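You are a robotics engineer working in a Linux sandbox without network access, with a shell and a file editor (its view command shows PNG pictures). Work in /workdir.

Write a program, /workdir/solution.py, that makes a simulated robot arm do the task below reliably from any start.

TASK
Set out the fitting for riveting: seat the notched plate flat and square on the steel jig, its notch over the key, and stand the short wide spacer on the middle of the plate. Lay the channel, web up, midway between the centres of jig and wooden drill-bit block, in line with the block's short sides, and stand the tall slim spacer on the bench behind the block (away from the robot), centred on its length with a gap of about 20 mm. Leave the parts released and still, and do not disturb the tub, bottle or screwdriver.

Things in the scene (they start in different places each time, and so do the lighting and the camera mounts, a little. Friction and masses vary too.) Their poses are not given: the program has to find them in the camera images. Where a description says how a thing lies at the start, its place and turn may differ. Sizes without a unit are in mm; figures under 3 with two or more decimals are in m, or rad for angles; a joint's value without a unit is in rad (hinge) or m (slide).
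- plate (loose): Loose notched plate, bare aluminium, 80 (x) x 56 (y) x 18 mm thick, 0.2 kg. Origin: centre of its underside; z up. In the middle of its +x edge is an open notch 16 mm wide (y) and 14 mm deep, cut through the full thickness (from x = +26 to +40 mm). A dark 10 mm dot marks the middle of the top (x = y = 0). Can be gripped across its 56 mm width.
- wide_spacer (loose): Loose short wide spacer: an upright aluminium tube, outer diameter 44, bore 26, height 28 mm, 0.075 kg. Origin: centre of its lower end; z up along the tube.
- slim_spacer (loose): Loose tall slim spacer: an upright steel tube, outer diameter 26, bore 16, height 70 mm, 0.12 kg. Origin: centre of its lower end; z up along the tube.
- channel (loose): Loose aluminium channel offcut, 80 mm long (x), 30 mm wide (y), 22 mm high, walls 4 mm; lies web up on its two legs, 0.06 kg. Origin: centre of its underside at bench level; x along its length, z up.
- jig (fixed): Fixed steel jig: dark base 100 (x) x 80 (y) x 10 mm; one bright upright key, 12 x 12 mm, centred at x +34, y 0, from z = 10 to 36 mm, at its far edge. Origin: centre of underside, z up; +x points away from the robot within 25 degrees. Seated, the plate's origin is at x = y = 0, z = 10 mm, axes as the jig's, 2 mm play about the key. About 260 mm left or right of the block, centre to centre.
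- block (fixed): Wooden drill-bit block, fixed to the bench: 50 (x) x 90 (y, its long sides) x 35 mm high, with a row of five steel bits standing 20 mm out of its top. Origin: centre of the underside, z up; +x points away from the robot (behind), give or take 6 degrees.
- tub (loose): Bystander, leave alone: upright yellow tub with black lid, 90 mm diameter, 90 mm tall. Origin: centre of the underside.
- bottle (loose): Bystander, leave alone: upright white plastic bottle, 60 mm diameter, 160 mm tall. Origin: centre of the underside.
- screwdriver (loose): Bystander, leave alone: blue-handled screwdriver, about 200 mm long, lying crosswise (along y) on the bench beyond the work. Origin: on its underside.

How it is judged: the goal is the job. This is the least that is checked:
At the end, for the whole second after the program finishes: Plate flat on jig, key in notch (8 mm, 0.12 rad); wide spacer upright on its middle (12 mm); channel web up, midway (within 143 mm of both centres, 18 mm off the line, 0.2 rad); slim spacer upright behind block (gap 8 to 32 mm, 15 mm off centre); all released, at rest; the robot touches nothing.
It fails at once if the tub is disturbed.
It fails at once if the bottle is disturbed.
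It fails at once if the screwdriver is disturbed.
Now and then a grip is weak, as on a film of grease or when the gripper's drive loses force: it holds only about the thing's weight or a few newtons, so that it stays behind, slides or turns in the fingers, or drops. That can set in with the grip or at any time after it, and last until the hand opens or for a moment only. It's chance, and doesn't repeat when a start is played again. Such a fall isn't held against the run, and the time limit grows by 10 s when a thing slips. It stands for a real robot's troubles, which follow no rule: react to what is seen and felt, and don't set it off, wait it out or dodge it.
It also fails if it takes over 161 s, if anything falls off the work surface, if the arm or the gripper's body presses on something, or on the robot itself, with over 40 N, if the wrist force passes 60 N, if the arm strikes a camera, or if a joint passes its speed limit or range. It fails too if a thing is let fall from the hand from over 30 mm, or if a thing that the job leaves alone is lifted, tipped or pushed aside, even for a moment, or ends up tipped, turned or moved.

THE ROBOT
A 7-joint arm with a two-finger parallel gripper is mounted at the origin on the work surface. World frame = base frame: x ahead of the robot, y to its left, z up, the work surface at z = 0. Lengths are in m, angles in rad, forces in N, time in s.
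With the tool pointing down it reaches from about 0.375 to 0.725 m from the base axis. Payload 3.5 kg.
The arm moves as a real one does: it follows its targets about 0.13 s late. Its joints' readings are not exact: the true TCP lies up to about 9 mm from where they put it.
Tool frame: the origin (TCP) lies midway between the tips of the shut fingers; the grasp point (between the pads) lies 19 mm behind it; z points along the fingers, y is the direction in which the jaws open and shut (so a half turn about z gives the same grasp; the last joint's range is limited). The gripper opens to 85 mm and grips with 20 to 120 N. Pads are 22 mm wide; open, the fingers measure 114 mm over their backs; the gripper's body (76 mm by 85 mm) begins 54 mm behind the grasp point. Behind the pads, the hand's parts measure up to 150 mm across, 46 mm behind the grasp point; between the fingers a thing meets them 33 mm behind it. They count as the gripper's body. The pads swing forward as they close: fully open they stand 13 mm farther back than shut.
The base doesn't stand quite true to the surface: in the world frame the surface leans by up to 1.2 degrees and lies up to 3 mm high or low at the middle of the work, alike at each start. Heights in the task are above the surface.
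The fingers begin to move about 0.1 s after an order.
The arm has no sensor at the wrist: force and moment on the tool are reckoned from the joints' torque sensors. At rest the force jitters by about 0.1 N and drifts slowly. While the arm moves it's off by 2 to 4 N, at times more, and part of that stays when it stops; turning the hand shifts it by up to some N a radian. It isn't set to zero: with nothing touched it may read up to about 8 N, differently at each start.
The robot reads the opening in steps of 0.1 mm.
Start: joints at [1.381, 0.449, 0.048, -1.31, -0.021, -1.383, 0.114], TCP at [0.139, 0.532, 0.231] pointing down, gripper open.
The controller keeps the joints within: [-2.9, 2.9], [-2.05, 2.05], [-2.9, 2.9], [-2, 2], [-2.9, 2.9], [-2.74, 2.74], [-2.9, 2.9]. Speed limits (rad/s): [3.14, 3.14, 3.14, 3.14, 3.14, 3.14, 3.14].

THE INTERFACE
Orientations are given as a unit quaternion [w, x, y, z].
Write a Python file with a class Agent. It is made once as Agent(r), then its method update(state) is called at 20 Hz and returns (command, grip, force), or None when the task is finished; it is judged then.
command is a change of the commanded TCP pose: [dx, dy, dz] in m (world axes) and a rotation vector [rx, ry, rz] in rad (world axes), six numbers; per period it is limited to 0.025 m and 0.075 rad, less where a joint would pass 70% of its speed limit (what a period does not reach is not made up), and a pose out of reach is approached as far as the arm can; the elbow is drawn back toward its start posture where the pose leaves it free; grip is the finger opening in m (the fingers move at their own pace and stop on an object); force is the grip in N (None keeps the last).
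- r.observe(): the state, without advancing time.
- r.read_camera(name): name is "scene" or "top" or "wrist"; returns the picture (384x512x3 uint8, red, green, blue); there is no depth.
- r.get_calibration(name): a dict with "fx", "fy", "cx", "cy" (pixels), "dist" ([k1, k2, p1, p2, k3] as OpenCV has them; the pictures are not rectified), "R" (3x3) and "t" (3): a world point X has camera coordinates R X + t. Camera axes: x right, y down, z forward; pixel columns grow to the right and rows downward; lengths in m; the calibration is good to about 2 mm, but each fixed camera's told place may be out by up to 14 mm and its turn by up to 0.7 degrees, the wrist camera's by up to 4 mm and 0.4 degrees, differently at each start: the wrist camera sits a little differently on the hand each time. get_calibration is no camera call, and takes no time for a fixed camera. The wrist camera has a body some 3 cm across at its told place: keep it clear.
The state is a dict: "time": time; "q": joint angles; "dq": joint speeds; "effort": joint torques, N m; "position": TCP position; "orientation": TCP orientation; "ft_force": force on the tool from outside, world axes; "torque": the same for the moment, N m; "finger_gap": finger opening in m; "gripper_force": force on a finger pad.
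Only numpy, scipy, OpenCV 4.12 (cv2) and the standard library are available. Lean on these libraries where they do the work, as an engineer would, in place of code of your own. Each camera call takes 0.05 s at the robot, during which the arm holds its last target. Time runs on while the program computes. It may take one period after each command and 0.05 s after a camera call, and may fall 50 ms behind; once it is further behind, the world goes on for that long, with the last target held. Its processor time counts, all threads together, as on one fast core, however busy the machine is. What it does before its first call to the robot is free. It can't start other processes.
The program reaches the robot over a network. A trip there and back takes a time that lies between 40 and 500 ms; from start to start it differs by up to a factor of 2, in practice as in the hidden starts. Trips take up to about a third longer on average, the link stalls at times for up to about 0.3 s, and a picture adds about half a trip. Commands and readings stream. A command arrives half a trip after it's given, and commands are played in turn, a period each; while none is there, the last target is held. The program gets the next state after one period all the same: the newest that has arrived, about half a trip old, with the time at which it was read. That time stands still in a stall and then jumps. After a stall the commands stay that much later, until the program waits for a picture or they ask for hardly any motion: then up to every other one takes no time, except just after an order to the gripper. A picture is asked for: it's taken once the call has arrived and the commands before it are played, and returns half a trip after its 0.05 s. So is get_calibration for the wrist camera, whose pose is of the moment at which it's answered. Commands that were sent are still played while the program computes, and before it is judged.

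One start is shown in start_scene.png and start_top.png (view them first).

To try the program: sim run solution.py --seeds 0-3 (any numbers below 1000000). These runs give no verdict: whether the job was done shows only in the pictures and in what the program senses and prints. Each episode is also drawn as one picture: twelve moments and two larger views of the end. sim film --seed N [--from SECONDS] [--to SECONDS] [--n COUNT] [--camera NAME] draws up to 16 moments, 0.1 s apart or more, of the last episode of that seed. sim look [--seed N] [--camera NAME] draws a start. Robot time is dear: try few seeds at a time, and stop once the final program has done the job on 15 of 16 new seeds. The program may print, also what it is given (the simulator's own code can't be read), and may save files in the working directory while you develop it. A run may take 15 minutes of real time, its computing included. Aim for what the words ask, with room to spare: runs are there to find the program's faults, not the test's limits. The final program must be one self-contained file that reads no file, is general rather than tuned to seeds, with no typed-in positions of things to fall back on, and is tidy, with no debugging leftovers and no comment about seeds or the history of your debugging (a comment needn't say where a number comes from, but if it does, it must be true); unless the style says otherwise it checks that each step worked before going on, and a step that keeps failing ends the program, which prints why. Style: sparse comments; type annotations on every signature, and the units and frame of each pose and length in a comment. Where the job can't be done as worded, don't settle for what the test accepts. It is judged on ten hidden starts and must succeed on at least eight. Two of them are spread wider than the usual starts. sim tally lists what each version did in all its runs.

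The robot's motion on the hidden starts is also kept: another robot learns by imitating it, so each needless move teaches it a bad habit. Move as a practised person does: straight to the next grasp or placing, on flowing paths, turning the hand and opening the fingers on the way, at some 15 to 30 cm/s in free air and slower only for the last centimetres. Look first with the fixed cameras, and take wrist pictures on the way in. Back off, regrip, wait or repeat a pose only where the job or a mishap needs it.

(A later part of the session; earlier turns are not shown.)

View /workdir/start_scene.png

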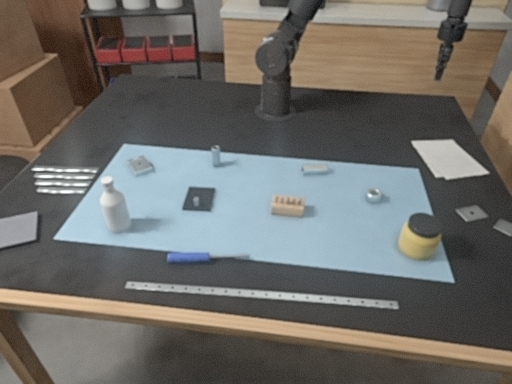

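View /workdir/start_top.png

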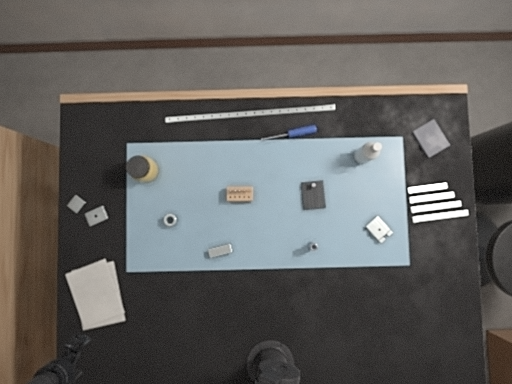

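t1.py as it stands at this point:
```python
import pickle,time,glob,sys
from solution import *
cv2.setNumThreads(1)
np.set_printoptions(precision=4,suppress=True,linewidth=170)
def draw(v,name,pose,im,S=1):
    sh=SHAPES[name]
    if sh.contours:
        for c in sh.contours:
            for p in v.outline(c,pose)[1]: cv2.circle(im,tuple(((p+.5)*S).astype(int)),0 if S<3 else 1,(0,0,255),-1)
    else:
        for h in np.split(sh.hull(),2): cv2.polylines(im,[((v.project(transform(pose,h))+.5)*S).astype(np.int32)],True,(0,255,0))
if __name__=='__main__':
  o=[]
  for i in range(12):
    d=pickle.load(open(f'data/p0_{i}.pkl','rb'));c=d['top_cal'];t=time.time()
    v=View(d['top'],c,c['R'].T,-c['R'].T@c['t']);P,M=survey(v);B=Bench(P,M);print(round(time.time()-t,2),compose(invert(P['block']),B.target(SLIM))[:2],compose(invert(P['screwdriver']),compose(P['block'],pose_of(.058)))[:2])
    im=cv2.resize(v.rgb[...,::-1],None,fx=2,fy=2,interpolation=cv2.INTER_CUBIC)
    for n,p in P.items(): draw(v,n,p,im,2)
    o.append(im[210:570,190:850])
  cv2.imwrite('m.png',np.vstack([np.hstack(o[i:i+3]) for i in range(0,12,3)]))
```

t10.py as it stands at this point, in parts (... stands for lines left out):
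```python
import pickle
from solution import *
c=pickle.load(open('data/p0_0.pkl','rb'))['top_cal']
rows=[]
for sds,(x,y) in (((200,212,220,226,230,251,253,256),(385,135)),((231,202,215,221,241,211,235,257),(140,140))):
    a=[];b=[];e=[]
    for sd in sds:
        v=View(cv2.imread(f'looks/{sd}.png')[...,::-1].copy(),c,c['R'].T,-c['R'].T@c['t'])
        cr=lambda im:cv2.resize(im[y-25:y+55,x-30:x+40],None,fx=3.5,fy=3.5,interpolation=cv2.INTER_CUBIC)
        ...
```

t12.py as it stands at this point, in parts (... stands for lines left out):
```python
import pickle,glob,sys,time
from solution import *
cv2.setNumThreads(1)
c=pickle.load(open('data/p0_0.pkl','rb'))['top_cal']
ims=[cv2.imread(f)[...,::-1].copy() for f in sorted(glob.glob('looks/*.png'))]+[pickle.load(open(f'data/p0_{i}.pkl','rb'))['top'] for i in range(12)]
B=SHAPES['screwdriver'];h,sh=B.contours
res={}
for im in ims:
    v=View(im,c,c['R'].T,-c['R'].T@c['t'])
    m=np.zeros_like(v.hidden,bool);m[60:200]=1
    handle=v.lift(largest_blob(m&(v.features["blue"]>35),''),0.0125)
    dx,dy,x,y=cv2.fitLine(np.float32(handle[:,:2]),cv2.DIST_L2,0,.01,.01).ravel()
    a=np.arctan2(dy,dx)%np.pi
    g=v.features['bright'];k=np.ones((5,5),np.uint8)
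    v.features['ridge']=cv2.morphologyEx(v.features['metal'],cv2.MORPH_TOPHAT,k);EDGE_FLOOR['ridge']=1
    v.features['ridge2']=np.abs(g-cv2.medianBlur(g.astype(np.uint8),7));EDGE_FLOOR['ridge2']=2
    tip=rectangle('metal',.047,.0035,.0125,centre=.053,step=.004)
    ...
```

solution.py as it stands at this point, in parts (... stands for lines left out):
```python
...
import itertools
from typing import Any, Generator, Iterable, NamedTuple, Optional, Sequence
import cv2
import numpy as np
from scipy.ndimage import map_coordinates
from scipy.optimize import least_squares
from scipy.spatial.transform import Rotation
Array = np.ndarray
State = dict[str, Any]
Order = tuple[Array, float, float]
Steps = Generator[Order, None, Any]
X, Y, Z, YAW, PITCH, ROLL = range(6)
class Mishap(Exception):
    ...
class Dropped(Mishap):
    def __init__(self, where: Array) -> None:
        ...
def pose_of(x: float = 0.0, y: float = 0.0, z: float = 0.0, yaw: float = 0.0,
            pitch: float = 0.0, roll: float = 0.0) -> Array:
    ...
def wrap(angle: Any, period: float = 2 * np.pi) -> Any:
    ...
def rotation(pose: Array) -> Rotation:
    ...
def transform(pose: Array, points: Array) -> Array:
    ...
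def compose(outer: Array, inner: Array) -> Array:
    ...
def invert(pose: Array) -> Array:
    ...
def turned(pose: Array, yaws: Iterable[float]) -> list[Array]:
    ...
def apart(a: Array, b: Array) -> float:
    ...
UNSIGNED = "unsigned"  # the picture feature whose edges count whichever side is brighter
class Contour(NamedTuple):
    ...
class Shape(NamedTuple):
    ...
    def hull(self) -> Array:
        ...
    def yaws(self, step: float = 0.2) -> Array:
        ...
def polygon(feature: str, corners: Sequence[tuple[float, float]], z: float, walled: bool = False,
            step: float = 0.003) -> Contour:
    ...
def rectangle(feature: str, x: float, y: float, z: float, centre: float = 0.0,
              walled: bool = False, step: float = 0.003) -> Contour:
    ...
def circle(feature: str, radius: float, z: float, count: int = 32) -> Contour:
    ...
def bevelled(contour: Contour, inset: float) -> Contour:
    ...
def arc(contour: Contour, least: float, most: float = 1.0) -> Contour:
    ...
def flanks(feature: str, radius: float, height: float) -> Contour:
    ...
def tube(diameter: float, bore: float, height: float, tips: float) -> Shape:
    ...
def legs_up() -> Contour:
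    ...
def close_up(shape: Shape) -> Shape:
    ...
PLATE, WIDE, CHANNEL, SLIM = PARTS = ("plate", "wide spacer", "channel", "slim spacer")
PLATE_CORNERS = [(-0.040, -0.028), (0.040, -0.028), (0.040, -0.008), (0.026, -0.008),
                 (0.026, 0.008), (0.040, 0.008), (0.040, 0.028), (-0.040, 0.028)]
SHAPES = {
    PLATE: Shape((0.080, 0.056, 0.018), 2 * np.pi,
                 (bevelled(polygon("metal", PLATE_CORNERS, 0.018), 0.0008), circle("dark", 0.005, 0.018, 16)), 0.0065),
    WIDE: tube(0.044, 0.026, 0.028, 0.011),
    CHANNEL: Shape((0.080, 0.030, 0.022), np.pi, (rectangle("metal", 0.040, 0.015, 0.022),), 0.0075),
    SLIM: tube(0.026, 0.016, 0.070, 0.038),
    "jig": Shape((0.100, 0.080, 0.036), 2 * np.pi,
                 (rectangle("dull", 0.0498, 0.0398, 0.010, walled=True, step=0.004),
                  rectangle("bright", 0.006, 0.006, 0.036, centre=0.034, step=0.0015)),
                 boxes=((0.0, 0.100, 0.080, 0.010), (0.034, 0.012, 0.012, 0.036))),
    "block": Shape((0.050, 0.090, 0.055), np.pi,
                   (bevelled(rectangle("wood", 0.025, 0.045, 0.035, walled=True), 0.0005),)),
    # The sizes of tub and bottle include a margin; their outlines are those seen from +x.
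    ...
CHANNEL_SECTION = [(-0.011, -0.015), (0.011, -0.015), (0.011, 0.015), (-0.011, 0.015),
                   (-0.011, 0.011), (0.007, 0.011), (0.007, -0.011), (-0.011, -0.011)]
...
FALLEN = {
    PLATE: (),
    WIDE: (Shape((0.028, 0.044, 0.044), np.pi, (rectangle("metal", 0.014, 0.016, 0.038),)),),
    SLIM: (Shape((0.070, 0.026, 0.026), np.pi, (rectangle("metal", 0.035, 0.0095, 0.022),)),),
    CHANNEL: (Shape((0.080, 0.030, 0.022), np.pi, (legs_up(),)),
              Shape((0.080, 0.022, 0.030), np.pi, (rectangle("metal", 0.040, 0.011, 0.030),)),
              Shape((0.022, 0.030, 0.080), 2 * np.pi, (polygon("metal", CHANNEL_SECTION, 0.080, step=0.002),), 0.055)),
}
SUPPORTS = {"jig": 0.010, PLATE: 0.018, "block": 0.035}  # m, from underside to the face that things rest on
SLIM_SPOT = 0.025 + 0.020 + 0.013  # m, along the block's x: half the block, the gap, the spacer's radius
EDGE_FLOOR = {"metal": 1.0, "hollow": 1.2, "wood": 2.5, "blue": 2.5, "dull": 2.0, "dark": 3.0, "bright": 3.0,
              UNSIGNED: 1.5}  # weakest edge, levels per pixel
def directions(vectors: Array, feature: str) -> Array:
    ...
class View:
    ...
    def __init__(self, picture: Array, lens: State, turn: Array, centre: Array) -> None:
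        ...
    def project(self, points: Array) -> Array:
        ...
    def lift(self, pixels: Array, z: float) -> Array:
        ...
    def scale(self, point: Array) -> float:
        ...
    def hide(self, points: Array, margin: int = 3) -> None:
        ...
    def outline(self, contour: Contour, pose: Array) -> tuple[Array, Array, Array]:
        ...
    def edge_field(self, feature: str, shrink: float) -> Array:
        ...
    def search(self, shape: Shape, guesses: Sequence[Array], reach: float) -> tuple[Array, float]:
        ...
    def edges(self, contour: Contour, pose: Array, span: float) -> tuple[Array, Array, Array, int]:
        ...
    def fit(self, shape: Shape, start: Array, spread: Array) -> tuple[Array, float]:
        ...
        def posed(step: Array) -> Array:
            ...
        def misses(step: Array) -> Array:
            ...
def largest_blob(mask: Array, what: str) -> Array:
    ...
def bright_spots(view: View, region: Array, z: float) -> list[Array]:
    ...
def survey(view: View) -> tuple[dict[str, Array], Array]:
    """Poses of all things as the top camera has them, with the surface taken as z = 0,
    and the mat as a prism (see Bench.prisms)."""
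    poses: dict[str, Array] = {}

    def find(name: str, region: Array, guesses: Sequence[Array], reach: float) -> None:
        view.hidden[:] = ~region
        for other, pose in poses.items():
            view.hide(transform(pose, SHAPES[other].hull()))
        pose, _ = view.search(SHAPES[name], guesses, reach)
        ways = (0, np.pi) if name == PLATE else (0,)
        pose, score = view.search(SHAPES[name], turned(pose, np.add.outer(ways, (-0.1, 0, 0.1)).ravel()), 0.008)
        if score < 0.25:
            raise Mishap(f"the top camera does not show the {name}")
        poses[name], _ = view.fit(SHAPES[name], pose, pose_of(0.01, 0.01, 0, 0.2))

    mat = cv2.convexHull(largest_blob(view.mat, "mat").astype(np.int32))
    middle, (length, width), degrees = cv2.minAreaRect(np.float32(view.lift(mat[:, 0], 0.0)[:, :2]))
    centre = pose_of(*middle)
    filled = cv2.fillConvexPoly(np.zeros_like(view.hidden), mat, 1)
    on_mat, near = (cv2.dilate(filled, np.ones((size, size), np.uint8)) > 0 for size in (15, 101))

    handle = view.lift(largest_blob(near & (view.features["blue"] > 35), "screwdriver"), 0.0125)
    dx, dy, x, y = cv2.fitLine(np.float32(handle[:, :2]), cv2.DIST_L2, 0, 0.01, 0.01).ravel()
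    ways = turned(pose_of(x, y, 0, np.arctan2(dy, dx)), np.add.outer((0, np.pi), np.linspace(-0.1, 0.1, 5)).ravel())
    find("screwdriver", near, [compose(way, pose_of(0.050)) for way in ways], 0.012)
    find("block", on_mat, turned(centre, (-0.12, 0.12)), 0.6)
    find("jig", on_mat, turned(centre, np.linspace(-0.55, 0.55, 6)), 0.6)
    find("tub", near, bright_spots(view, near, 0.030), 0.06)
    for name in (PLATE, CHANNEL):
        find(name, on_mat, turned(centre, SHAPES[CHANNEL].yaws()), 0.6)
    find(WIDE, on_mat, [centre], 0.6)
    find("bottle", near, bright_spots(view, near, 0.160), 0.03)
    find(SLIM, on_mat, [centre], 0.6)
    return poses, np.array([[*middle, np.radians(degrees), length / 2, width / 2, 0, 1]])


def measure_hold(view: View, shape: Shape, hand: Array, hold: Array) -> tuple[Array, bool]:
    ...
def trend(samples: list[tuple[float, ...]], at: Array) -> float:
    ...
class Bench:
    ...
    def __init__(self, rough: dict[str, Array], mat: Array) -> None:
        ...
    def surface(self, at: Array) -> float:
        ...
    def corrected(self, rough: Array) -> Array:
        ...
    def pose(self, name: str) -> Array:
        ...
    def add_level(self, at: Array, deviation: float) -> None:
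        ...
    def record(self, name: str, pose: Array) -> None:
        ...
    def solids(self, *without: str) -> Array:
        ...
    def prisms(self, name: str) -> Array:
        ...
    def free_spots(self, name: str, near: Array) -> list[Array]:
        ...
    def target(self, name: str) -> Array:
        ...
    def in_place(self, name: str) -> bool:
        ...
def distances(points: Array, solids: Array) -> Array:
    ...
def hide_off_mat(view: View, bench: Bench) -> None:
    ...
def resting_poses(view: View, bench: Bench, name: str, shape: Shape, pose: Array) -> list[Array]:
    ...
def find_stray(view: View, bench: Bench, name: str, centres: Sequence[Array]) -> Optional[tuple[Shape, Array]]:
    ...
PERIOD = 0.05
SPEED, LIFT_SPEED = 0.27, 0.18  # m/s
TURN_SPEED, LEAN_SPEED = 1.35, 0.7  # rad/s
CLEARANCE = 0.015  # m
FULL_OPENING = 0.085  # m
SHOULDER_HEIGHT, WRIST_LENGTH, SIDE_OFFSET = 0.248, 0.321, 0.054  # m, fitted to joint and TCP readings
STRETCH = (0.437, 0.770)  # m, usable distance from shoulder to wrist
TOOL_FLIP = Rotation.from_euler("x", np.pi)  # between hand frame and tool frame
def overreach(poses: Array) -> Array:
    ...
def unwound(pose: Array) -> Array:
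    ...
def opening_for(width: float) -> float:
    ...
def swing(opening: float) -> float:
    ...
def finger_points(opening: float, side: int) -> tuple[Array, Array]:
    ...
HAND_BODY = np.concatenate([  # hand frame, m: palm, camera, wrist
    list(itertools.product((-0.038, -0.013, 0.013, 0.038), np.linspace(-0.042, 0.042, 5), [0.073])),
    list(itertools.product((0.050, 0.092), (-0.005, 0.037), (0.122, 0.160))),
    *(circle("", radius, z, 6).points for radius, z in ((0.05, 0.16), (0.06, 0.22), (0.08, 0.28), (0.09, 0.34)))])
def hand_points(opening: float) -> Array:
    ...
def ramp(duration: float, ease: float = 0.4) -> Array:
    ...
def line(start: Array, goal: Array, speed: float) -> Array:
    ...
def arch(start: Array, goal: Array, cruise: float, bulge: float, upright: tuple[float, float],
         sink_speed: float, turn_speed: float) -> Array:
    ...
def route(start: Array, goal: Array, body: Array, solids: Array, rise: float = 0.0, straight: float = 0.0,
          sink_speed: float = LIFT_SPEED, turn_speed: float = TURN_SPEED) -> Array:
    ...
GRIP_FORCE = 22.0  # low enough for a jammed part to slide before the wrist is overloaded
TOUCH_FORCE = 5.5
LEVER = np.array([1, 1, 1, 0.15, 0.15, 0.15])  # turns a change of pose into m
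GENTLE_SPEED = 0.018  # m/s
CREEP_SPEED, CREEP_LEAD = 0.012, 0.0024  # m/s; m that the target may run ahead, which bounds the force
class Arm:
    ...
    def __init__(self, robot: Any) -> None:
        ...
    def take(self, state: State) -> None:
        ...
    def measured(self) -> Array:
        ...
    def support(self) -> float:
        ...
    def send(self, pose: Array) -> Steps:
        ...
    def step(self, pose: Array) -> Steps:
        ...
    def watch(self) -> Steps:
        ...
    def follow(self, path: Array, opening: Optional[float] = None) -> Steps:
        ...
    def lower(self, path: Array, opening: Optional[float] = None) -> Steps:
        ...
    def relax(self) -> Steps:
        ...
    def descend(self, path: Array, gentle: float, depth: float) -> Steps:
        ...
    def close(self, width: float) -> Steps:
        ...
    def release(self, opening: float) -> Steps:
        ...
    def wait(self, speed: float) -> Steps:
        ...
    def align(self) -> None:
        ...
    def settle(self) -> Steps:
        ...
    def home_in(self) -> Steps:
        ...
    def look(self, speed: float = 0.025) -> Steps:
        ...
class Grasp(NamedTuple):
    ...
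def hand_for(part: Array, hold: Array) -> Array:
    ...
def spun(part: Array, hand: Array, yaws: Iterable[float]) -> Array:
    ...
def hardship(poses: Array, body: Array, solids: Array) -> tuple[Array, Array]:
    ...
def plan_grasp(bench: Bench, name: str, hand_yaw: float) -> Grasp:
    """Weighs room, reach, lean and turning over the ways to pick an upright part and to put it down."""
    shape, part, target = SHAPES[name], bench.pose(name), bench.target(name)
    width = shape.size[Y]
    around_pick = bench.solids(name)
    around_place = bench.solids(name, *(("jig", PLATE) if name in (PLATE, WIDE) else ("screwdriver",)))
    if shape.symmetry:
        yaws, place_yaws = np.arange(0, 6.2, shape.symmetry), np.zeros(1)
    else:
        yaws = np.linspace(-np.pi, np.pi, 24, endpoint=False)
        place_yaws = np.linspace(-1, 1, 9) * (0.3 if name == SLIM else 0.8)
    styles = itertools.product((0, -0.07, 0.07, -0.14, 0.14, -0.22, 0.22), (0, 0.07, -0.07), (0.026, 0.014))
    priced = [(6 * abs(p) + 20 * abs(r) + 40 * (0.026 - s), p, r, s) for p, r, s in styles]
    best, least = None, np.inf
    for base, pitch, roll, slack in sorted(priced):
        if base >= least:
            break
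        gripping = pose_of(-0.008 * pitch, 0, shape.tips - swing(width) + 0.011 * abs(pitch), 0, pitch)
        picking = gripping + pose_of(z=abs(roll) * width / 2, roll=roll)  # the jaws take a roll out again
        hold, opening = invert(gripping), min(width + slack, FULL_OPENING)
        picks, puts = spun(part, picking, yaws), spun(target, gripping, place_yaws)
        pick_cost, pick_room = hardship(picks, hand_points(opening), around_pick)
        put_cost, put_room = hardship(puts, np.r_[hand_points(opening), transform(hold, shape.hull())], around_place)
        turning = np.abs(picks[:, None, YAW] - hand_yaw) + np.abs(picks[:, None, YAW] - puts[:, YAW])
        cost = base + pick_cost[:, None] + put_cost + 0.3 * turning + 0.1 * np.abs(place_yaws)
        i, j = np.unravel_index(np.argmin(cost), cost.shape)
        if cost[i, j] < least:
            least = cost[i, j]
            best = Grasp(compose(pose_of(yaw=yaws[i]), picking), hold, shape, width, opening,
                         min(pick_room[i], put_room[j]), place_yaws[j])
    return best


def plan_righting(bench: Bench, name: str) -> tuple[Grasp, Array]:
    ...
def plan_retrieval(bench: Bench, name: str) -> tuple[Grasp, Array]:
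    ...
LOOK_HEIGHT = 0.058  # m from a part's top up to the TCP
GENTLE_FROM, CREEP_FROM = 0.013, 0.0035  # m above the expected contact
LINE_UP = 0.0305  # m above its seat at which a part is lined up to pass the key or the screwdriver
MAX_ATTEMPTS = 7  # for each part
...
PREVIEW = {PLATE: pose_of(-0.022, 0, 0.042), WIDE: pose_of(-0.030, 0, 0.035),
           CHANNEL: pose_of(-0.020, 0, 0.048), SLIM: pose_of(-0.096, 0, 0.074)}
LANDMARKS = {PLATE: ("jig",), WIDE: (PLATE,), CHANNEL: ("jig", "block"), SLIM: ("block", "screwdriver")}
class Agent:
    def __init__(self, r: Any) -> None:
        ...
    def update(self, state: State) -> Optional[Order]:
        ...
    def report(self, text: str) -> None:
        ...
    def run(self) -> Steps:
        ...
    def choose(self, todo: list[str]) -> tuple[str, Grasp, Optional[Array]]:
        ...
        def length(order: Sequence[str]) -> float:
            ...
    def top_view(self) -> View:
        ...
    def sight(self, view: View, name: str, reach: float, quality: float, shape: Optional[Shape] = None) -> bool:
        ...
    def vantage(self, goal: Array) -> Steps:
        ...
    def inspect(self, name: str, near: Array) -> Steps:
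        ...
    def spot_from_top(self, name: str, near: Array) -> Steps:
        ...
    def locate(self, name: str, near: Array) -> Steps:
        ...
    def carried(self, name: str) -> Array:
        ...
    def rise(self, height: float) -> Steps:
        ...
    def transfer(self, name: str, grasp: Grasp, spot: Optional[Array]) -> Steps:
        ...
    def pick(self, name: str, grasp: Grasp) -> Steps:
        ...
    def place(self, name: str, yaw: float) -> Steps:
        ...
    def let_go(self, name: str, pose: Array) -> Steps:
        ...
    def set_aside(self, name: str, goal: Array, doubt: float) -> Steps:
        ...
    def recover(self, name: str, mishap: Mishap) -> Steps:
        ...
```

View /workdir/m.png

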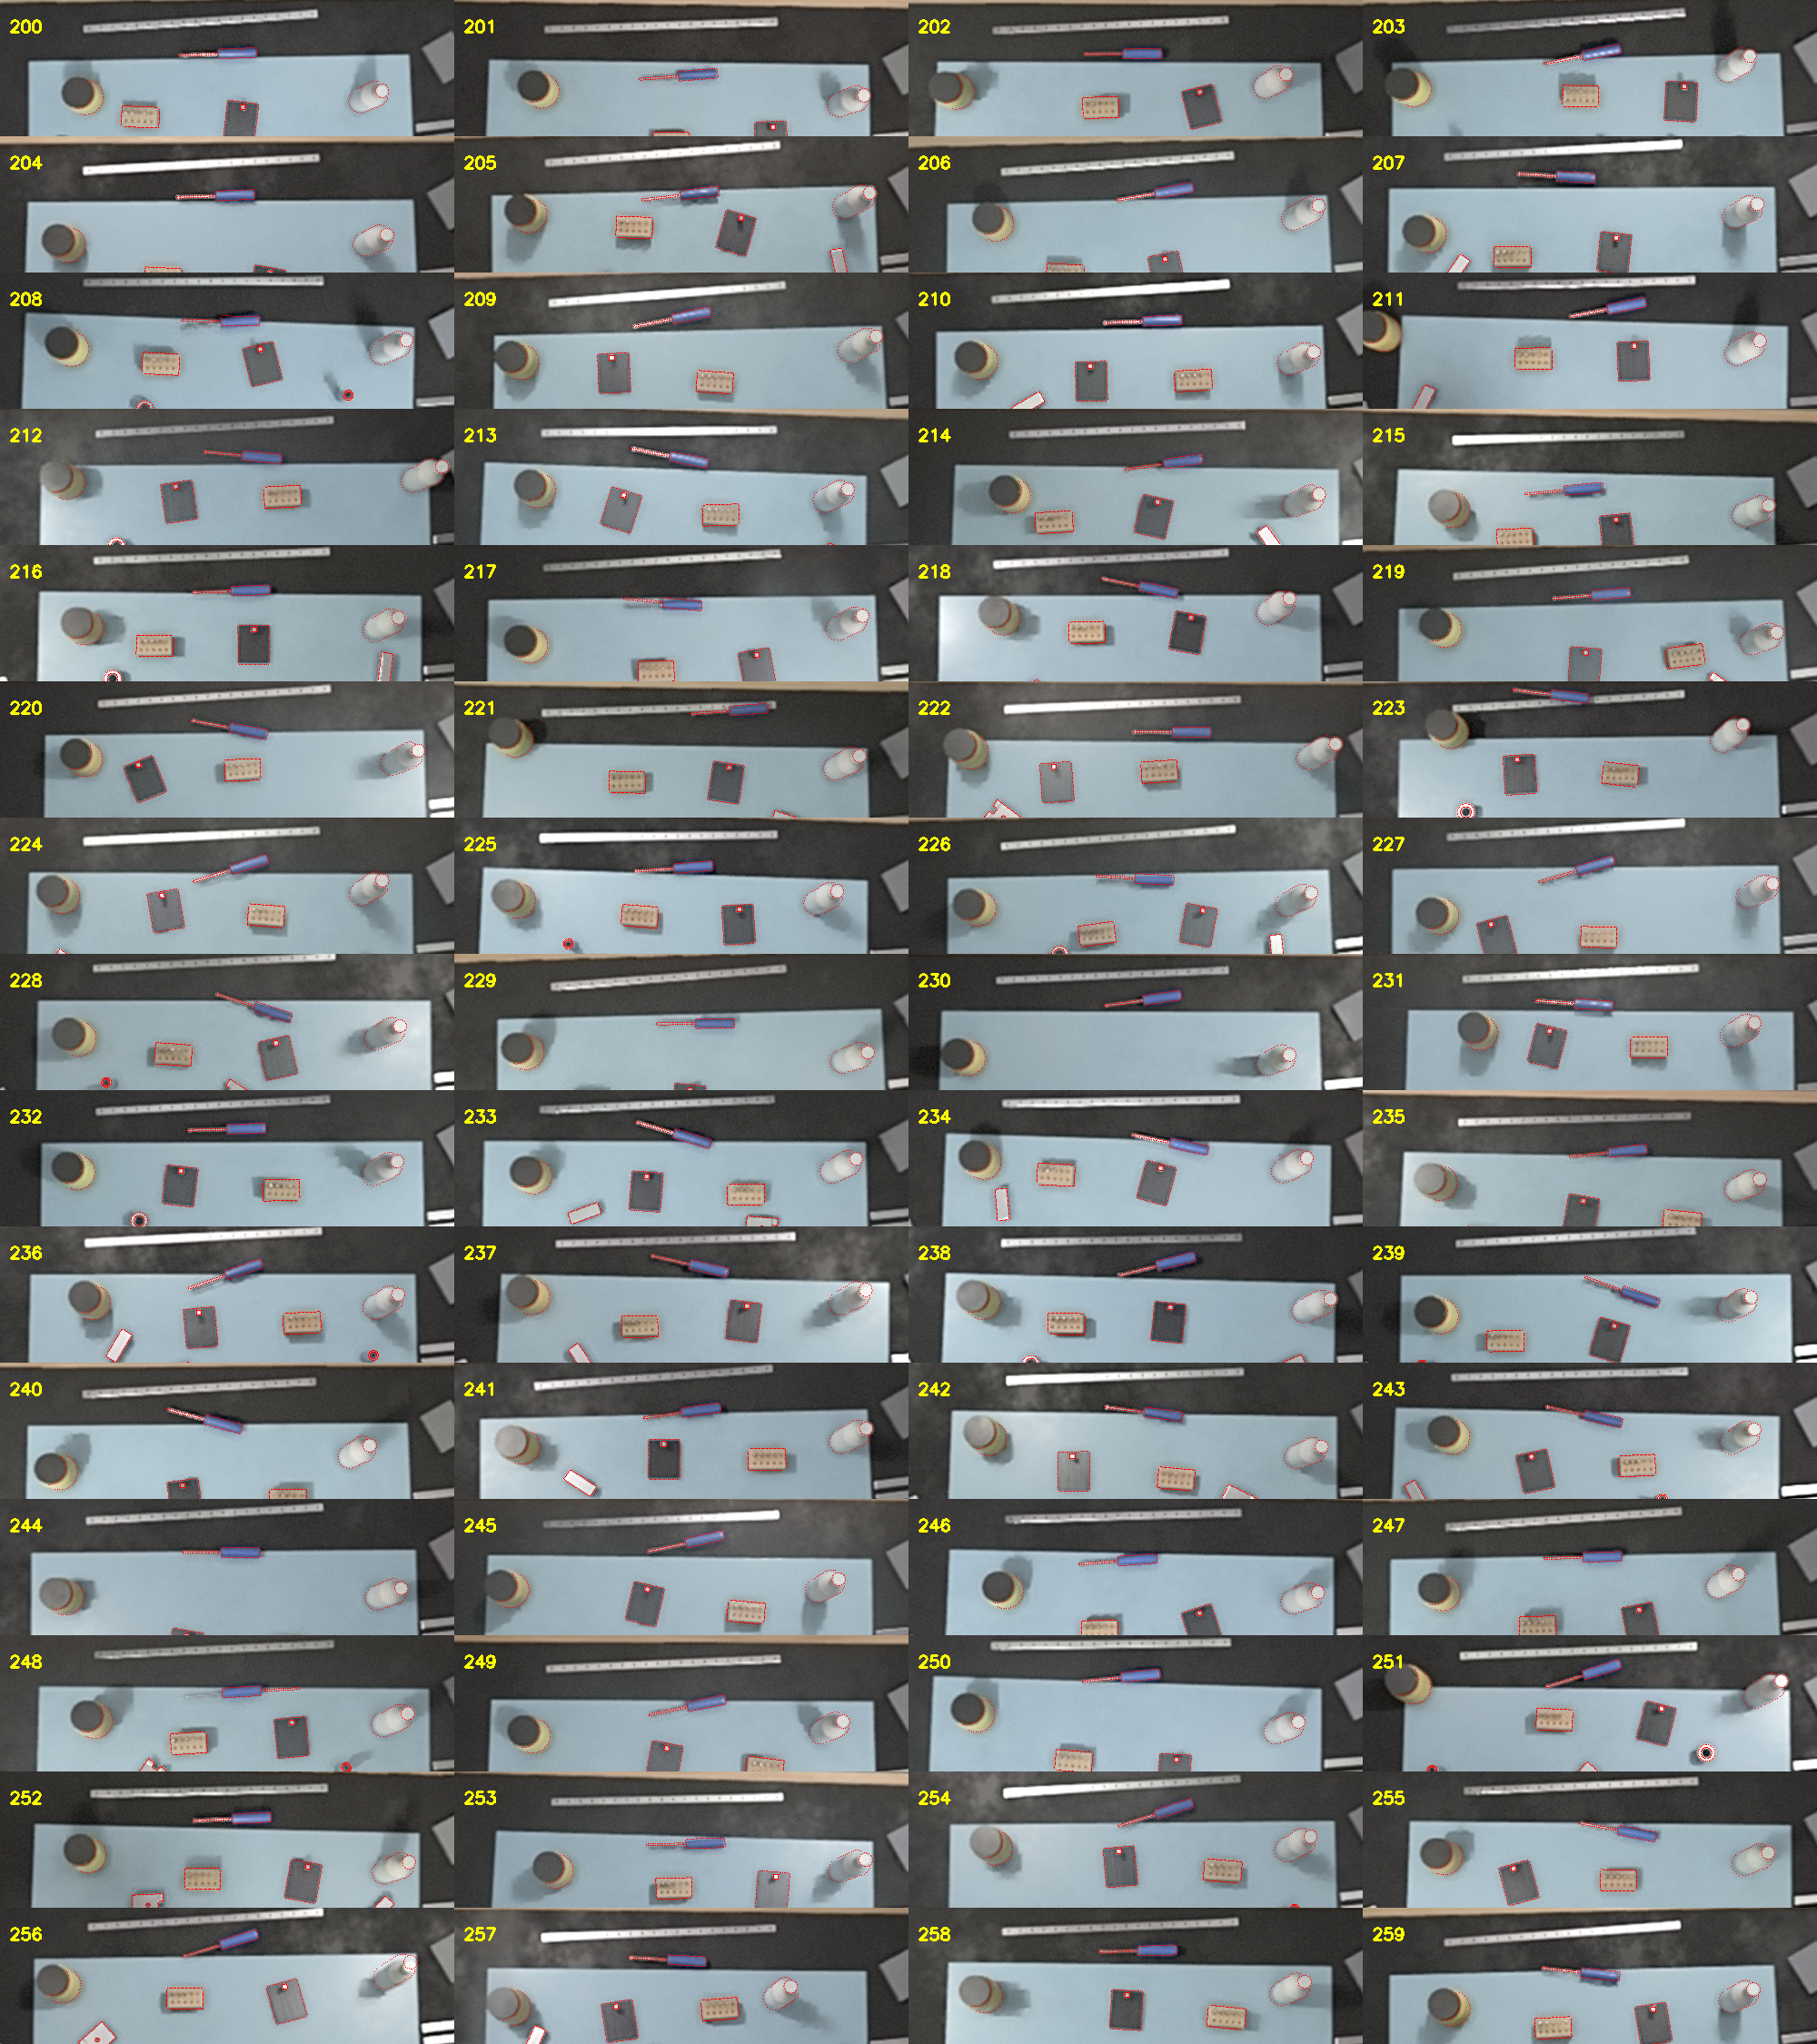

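```bash
cd /workdir && for i in $(seq 260 319); do f=$(sim look --seed $i --camera top | awk '{print $2}'); mv $f looks/$i.png; done; cat > t13.py <<'E'
import pickle,glob,sys,time
from solution import *
from t1 import draw
cv2.setNumThreads(1)
c=pickle.load(open('data/p0_0.pkl','rb'))['top_cal']
o=[]
for f in sorted(glob.glob('looks/*.png')):
    v=View(cv2.imread(f)[...,::-1].copy(),c,c['R'].T,-c['R'].T@c['t'])
    im=cv2.resize(v.rgb[...,::-1],None,fx=1.3,fy=1.3,interpolation=cv2.INTER_CUBIC)
    try:
        P,M=survey(v);B=Bench(P,M)
        for n,p in P.items(): draw(v,n,p,im,1.3)
        msg=[]
        for n in PARTS:
            g=plan_grasp(B,n,0.);r=overreach(compose(P[n],g.hand));rp=overreach(hand_for(B.target(n)+pose_of(yaw=g.place_yaw),g.hold))
            if g.room<.009 or r>0 or rp>0 or abs(g.hand[4])>.1: msg.append(f'{n[:4]} room{g.room*1000:.0f} reach{r*1000:.0f}/{rp*1000:.0f} p{g.hand[4]:.2f} r{g.hand[5]:.2f} R{np.hypot(*P[n][:2]):.2f};')
            t=B.target(n)
            if n in (CHANNEL,SLIM):
                d=distances(transform(t,SHAPES[n].hull()),B.solids(n,'screwdriver','block')).min()
                if d<.02: msg.append(f'{n[:4]} target crowded {d*1000:.0f};')
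        if msg: print(f[6:9],*msg)
    except Mishap as e: print(f,e)
    cv2.putText(im,f[6:9],(130,150),0,.6,(0,255,255),2)
    o.append(im[130:370,125:555])
o=o[60:]
for k in range(0,60,30):
    cv2.imwrite(f'm{k//30}.png',np.vstack([np.hstack(o[i:i+5]) for i in range(k,k+30,5)]))
E
python3 t13.py
```

View /workdir/m0.png

View /workdir/m1.png

```text
201 plat room7 reach0/0 p0.00 r0.00 R0.47;
204 chan room15 reach1/0 p0.00 r0.00 R0.43;
207 chan room-1 reach0/0 p0.00 r0.00 R0.68;
208 slim room11 reach0/0 p-0.14 r0.00 R0.69;
211 slim room14 reach0/0 p-0.14 r0.00 R0.57;
212 slim room14 reach0/0 p-0.14 r0.00 R0.53;
214 slim room-1 reach0/0 p0.00 r0.00 R0.46;
218 slim room14 reach0/0 p-0.14 r0.00 R0.63;
220 chan room8 reach0/0 p0.00 r0.00 R0.52;
228 chan target crowded 17;
229 chan room13 reach0/0 p0.22 r0.00 R0.41;
230 chan room7 reach0/0 p0.00 r0.00 R0.50; chan target crowded 7;
233 plat room-4 reach0/0 p0.00 r0.00 R0.62;
234 slim room13 reach0/0 p-0.22 r0.00 R0.48;
240 plat room-5 reach0/0 p0.00 r0.00 R0.68;
241 slim room11 reach0/0 p-0.14 r0.00 R0.55;
251 slim room11 reach0/0 p-0.14 r0.00 R0.70;
257 chan room8 reach0/0 p-0.22 r0.00 R0.70;
272 chan room8 reach0/0 p0.00 r0.00 R0.66;
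275 plat room6 reach0/0 p0.00 r0.00 R0.54;
292 chan room14 reach0/0 p-0.22 r0.00 R0.69;
295 slim room14 reach0/0 p-0.14 r0.00 R0.58;
looks/296.png the top camera does not show the screwdriver
299 slim room14 reach0/0 p-0.14 r0.00 R0.53;
300 slim room-5 reach0/0 p-0.14 r0.00 R0.45;
303 slim room11 reach0/0 p-0.14 r0.00 R0.48;
306 slim room14 reach0/0 p-0.14 r0.00 R0.65;
```

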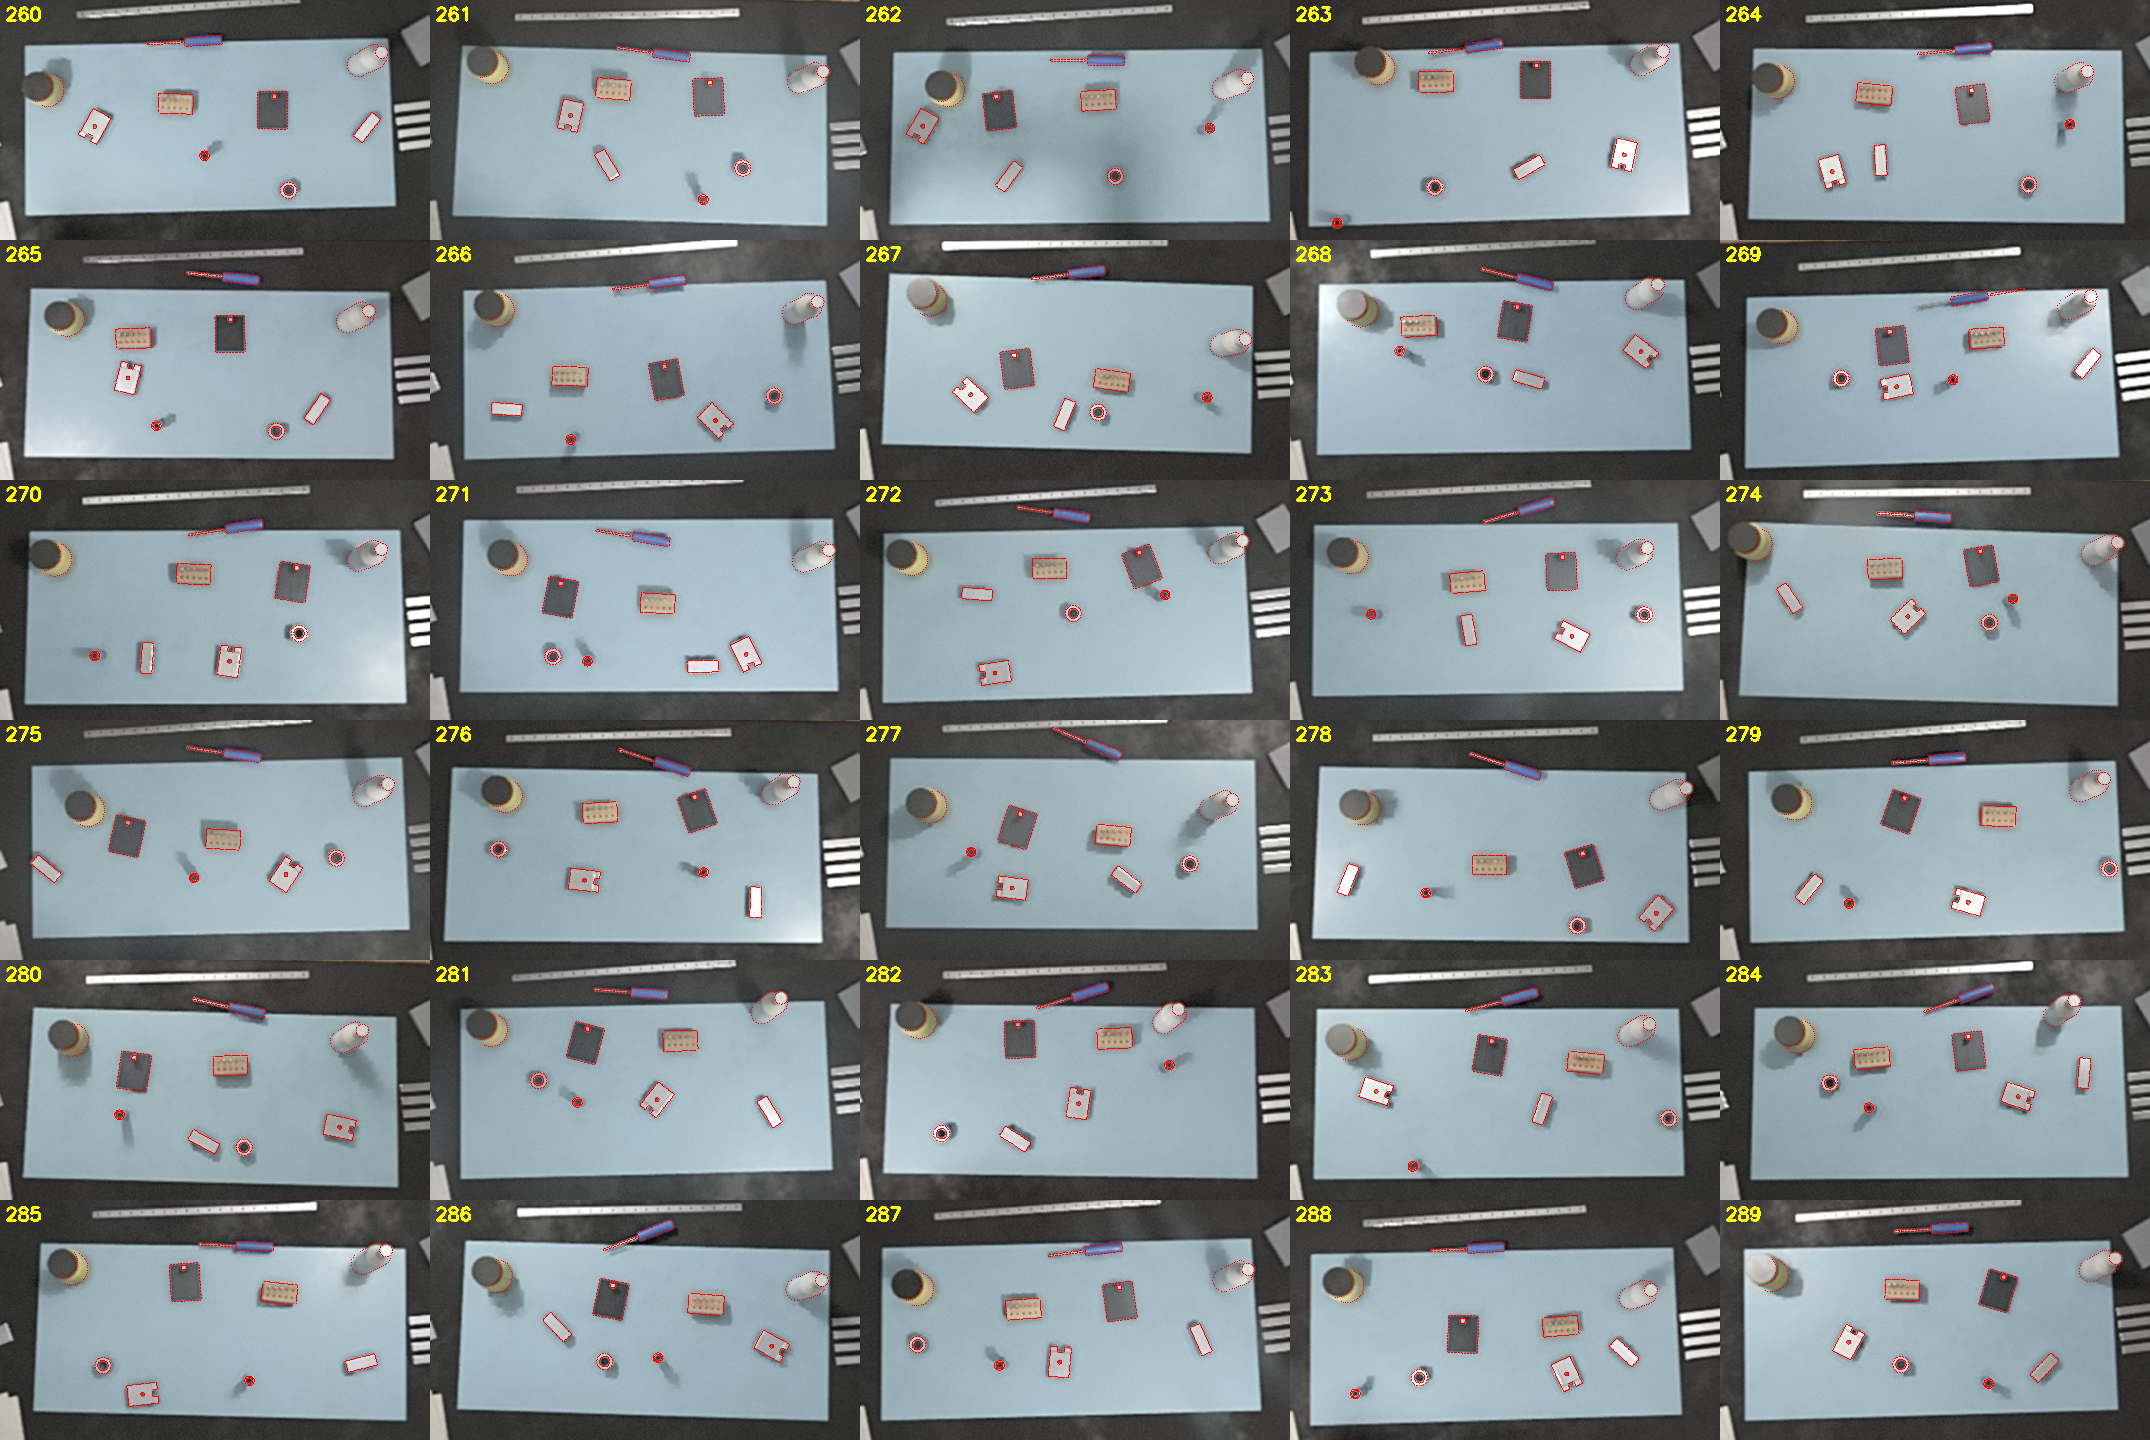

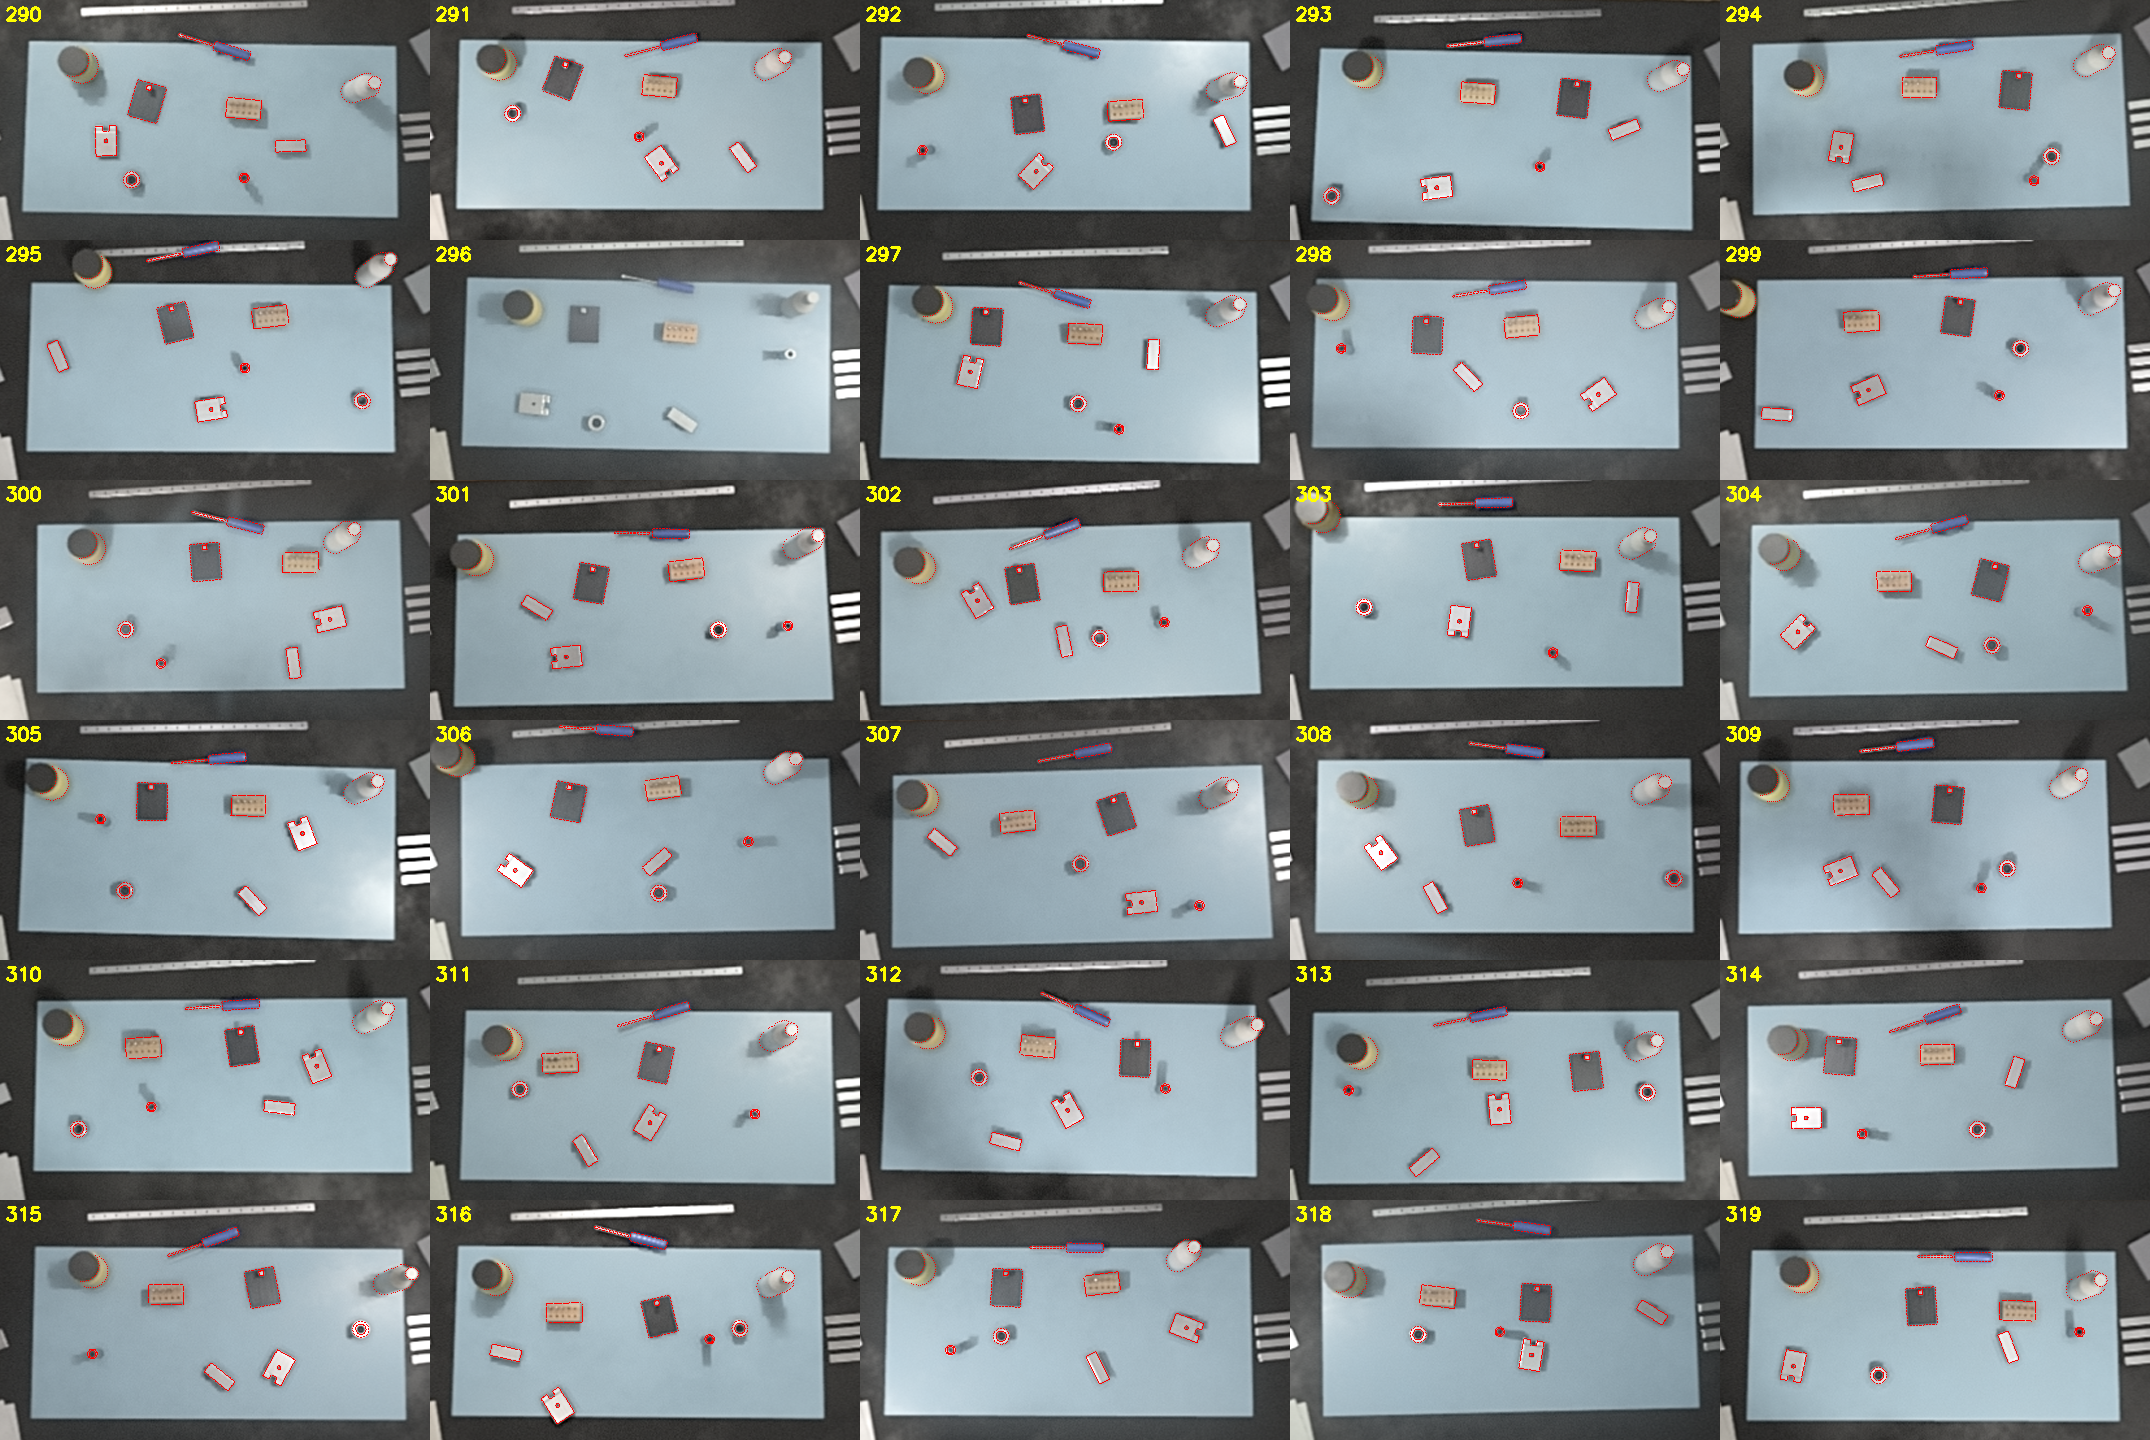

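```bash
cd /workdir && python3 - <<'E'
exec(open('ed.py').read())
rep('''    handle = view.lift(largest_blob(near & (view.features["blue"] > 35), "screwdriver"), 0.0125)
''','''    blue = cv2.blur(view.features["blue"], (3, 3))
    bluest = blue > (np.median(blue[view.mat]) + blue[near].max()) / 2
    handle = view.lift(largest_blob(near & bluest, "screwdriver"), 0.0125)
''')
a=s.index('        place_yaws = np.linspace(-1, 1, 9)');b=s.index('        picks, puts = spun(part, picking')
rep(s[a:b],'''        place_yaws = np.linspace(-1.05, 1.05, 15)
    askance = 0.1 * np.abs(place_yaws) + np.maximum(np.abs(place_yaws) - (0.3 if name == SLIM else 0.8), 0)
    jaws = [(0.0, width + 0.026, 0.0), (0.5, width + 0.014, 0.0)]  # cost, opening, shift along the jaws
    if shape.symmetry:  # a flat part can be gripped off centre, as the jaws draw it in
        for slack in (0.028, min(0.046, FULL_OPENING - width)):
            jaws += [(30 * slack, width + slack, side * (slack / 2 - 0.005)) for side in (-1, 1)]
    styles = itertools.product((0, -0.07, 0.07, -0.14, 0.14, -0.22, 0.22), (0, 0.07, -0.07), jaws)
    priced = [(6 * abs(pitch) + 20 * abs(roll) + cost, pitch, roll, *jaw) for pitch, roll, (cost, *jaw) in styles]
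    best, least = None, np.inf
    for base, pitch, roll, opening, shift in sorted(priced):
        if base >= least:
            break
        gripping = pose_of(-0.008 * pitch, 0, shape.tips - swing(width) + 0.011 * abs(pitch), 0, pitch)
        picking = gripping + pose_of(0, shift, abs(roll) * width / 2, roll=roll)  # the jaws take a roll out again
        hold = invert(gripping)
''')
rep('''        put_cost, put_room = hardship(puts, np.r_[hand_points(opening), transform(hold, shape.hull())], around_place)
''','''        letting_go = np.r_[hand_points(opening_for(width)), transform(hold, shape.hull())]
        put_cost, put_room = hardship(puts, letting_go, around_place)
''')
rep('+ 0.3 * turning + 0.1 * np.abs(place_yaws)','+ 0.3 * turning + askance')
save()
E
cat > t14.py <<'E'
import pickle,glob,sys,time,os
from solution import *
cv2.setNumThreads(1)
c=pickle.load(open('data/p0_0.pkl','rb'))['top_cal']
if 'new' in sys.argv:
    D={}
    for f in sorted(glob.glob('looks/*.png')):
        D[f[6:9]]=survey(View(cv2.imread(f)[...,::-1].copy(),c,c['R'].T,-c['R'].T@c['t']))
    pickle.dump(D,open('surveys.pkl','wb'))
D=pickle.load(open('surveys.pkl','rb'))
print('flipped',[k for k,(P,M) in D.items() if np.sin(P['screwdriver'][3])<0])
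for k,(P,M) in D.items():
    B=Bench(P,M);msg=[]
    for n in PARTS:
        t=time.process_time();g=plan_grasp(B,n,0.);t=time.process_time()-t
        if g.room<.009 or abs(g.hand[1])>.003 or (n==SLIM and abs(g.place_yaw)>.31):
            pk=unwound(compose(P[n],g.hand));pt=hand_for(B.target(n)+pose_of(yaw=g.place_yaw),g.hold)
            w=min((distances(transform(h,hand_points(o_)),B.prisms(o)).min(),o,l) for o in P if o!=n and not (l0:=False) for h,l,o_ in ((pk,'pick',g.opening),(pt,'put',opening_for(g.width))) if not(l=='put' and o=='jig'))
            msg.append(f'{n[:4]} room{g.room*1000:.0f} {w[1:]} y{g.hand[1]*1000:.0f} p{g.hand[4]:.2f} r{g.hand[5]:.2f} op{g.opening*1000:.0f} py{g.place_yaw:.2f} t{t:.2f};')
    if msg: print(k,*msg)
E
python3 t14.py new
python3 - <<'E'
s=open('/workdir/t12.py').read()
s=s.replace('m&(v.features["blue"]>35)','m&(v.features["blue"]>30)')
a=s.index("dict(base");b=s.index(".items():\n")
s=s[:a]+"dict(base=(h,sh),mr=(h,sh,sh._replace(feature='ridge2')),mr3=(h,sh,sh._replace(feature='r3')),r3=(h,sh._replace(feature='r3')),mr4=(h,sh,sh._replace(feature='r4')),r4=(h,sh._replace(feature='r4')))"+s[b:]
s=s.replace("    tip=","    gg=cv2.log(g+25)*60;v.features['r3']=np.maximum(cv2.morphologyEx(gg,cv2.MORPH_TOPHAT,k),cv2.morphologyEx(gg,cv2.MORPH_BLACKHAT,k));EDGE_FLOOR['r3']=2\n    v.features['r4']=v.features['metal']+0.3*cv2.morphologyEx(g,cv2.MORPH_BLACKHAT,k);EDGE_FLOOR['r4']=1\n    tip=")
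open('/workdir/t12.py','w').write(s)
E
python3 t12.py
```

```text
flipped ['248', '301']
201 plat room7 ('block', 'pick') y0 p0.00 r0.00 op82 py0.00 t0.05;
207 chan room7 ('tub', 'pick') y9 p0.00 r0.00 op58 py0.00 t0.04;
214 slim room5 ('tub', 'put') y0 p-0.07 r0.00 op52 py0.45 t0.09;
230 chan room7 ('slim spacer', 'put') y0 p0.00 r0.00 op56 py0.00 t0.01;
233 plat room-4 ('block', 'pick') y0 p0.00 r0.00 op82 py0.00 t0.13;
240 plat room4 ('tub', 'pick') y-10 p0.00 r0.00 op85 py0.00 t0.11;
257 chan room8 ('tub', 'pick') y0 p-0.22 r0.00 op56 py0.00 t0.06;
272 chan room9 ('block', 'put') y0 p0.00 r0.00 op56 py0.00 t0.02;
275 plat room6 ('tub', 'put') y0 p0.00 r0.00 op82 py0.00 t0.02;
278 plat room73 ('jig', 'pick') y-9 p0.00 r0.00 op84 py0.00 t0.06;
300 slim room3 ('bottle', 'put') y-1 p-0.14 r0.00 op52 py-0.45 t0.17;
base [-0.03 -0.03 -0.01 -0.   -0.    0.    0.02  0.02] [ 48 101 130  60  69]
mr [-0.06 -0.03 -0.02 -0.01 -0.    0.02  0.03  0.03] [130 117  47  69  48]
mr3 [-0.    0.    0.    0.01  0.03  0.04  0.04  0.04] [ 47  69 130 101 117]
r3 [-0.08 -0.06 -0.04 -0.04 -0.03 -0.03 -0.02 -0.02] [ 60   8  41 117  88]
mr4 [-0.08 -0.05 -0.04 -0.01 -0.01 -0.01 -0.01 -0.  ] [101  69   8  48  17]
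r4 [-0.04 -0.   -0.   -0.    0.01  0.02  0.02  0.03] [101  23  47 130 117]
```

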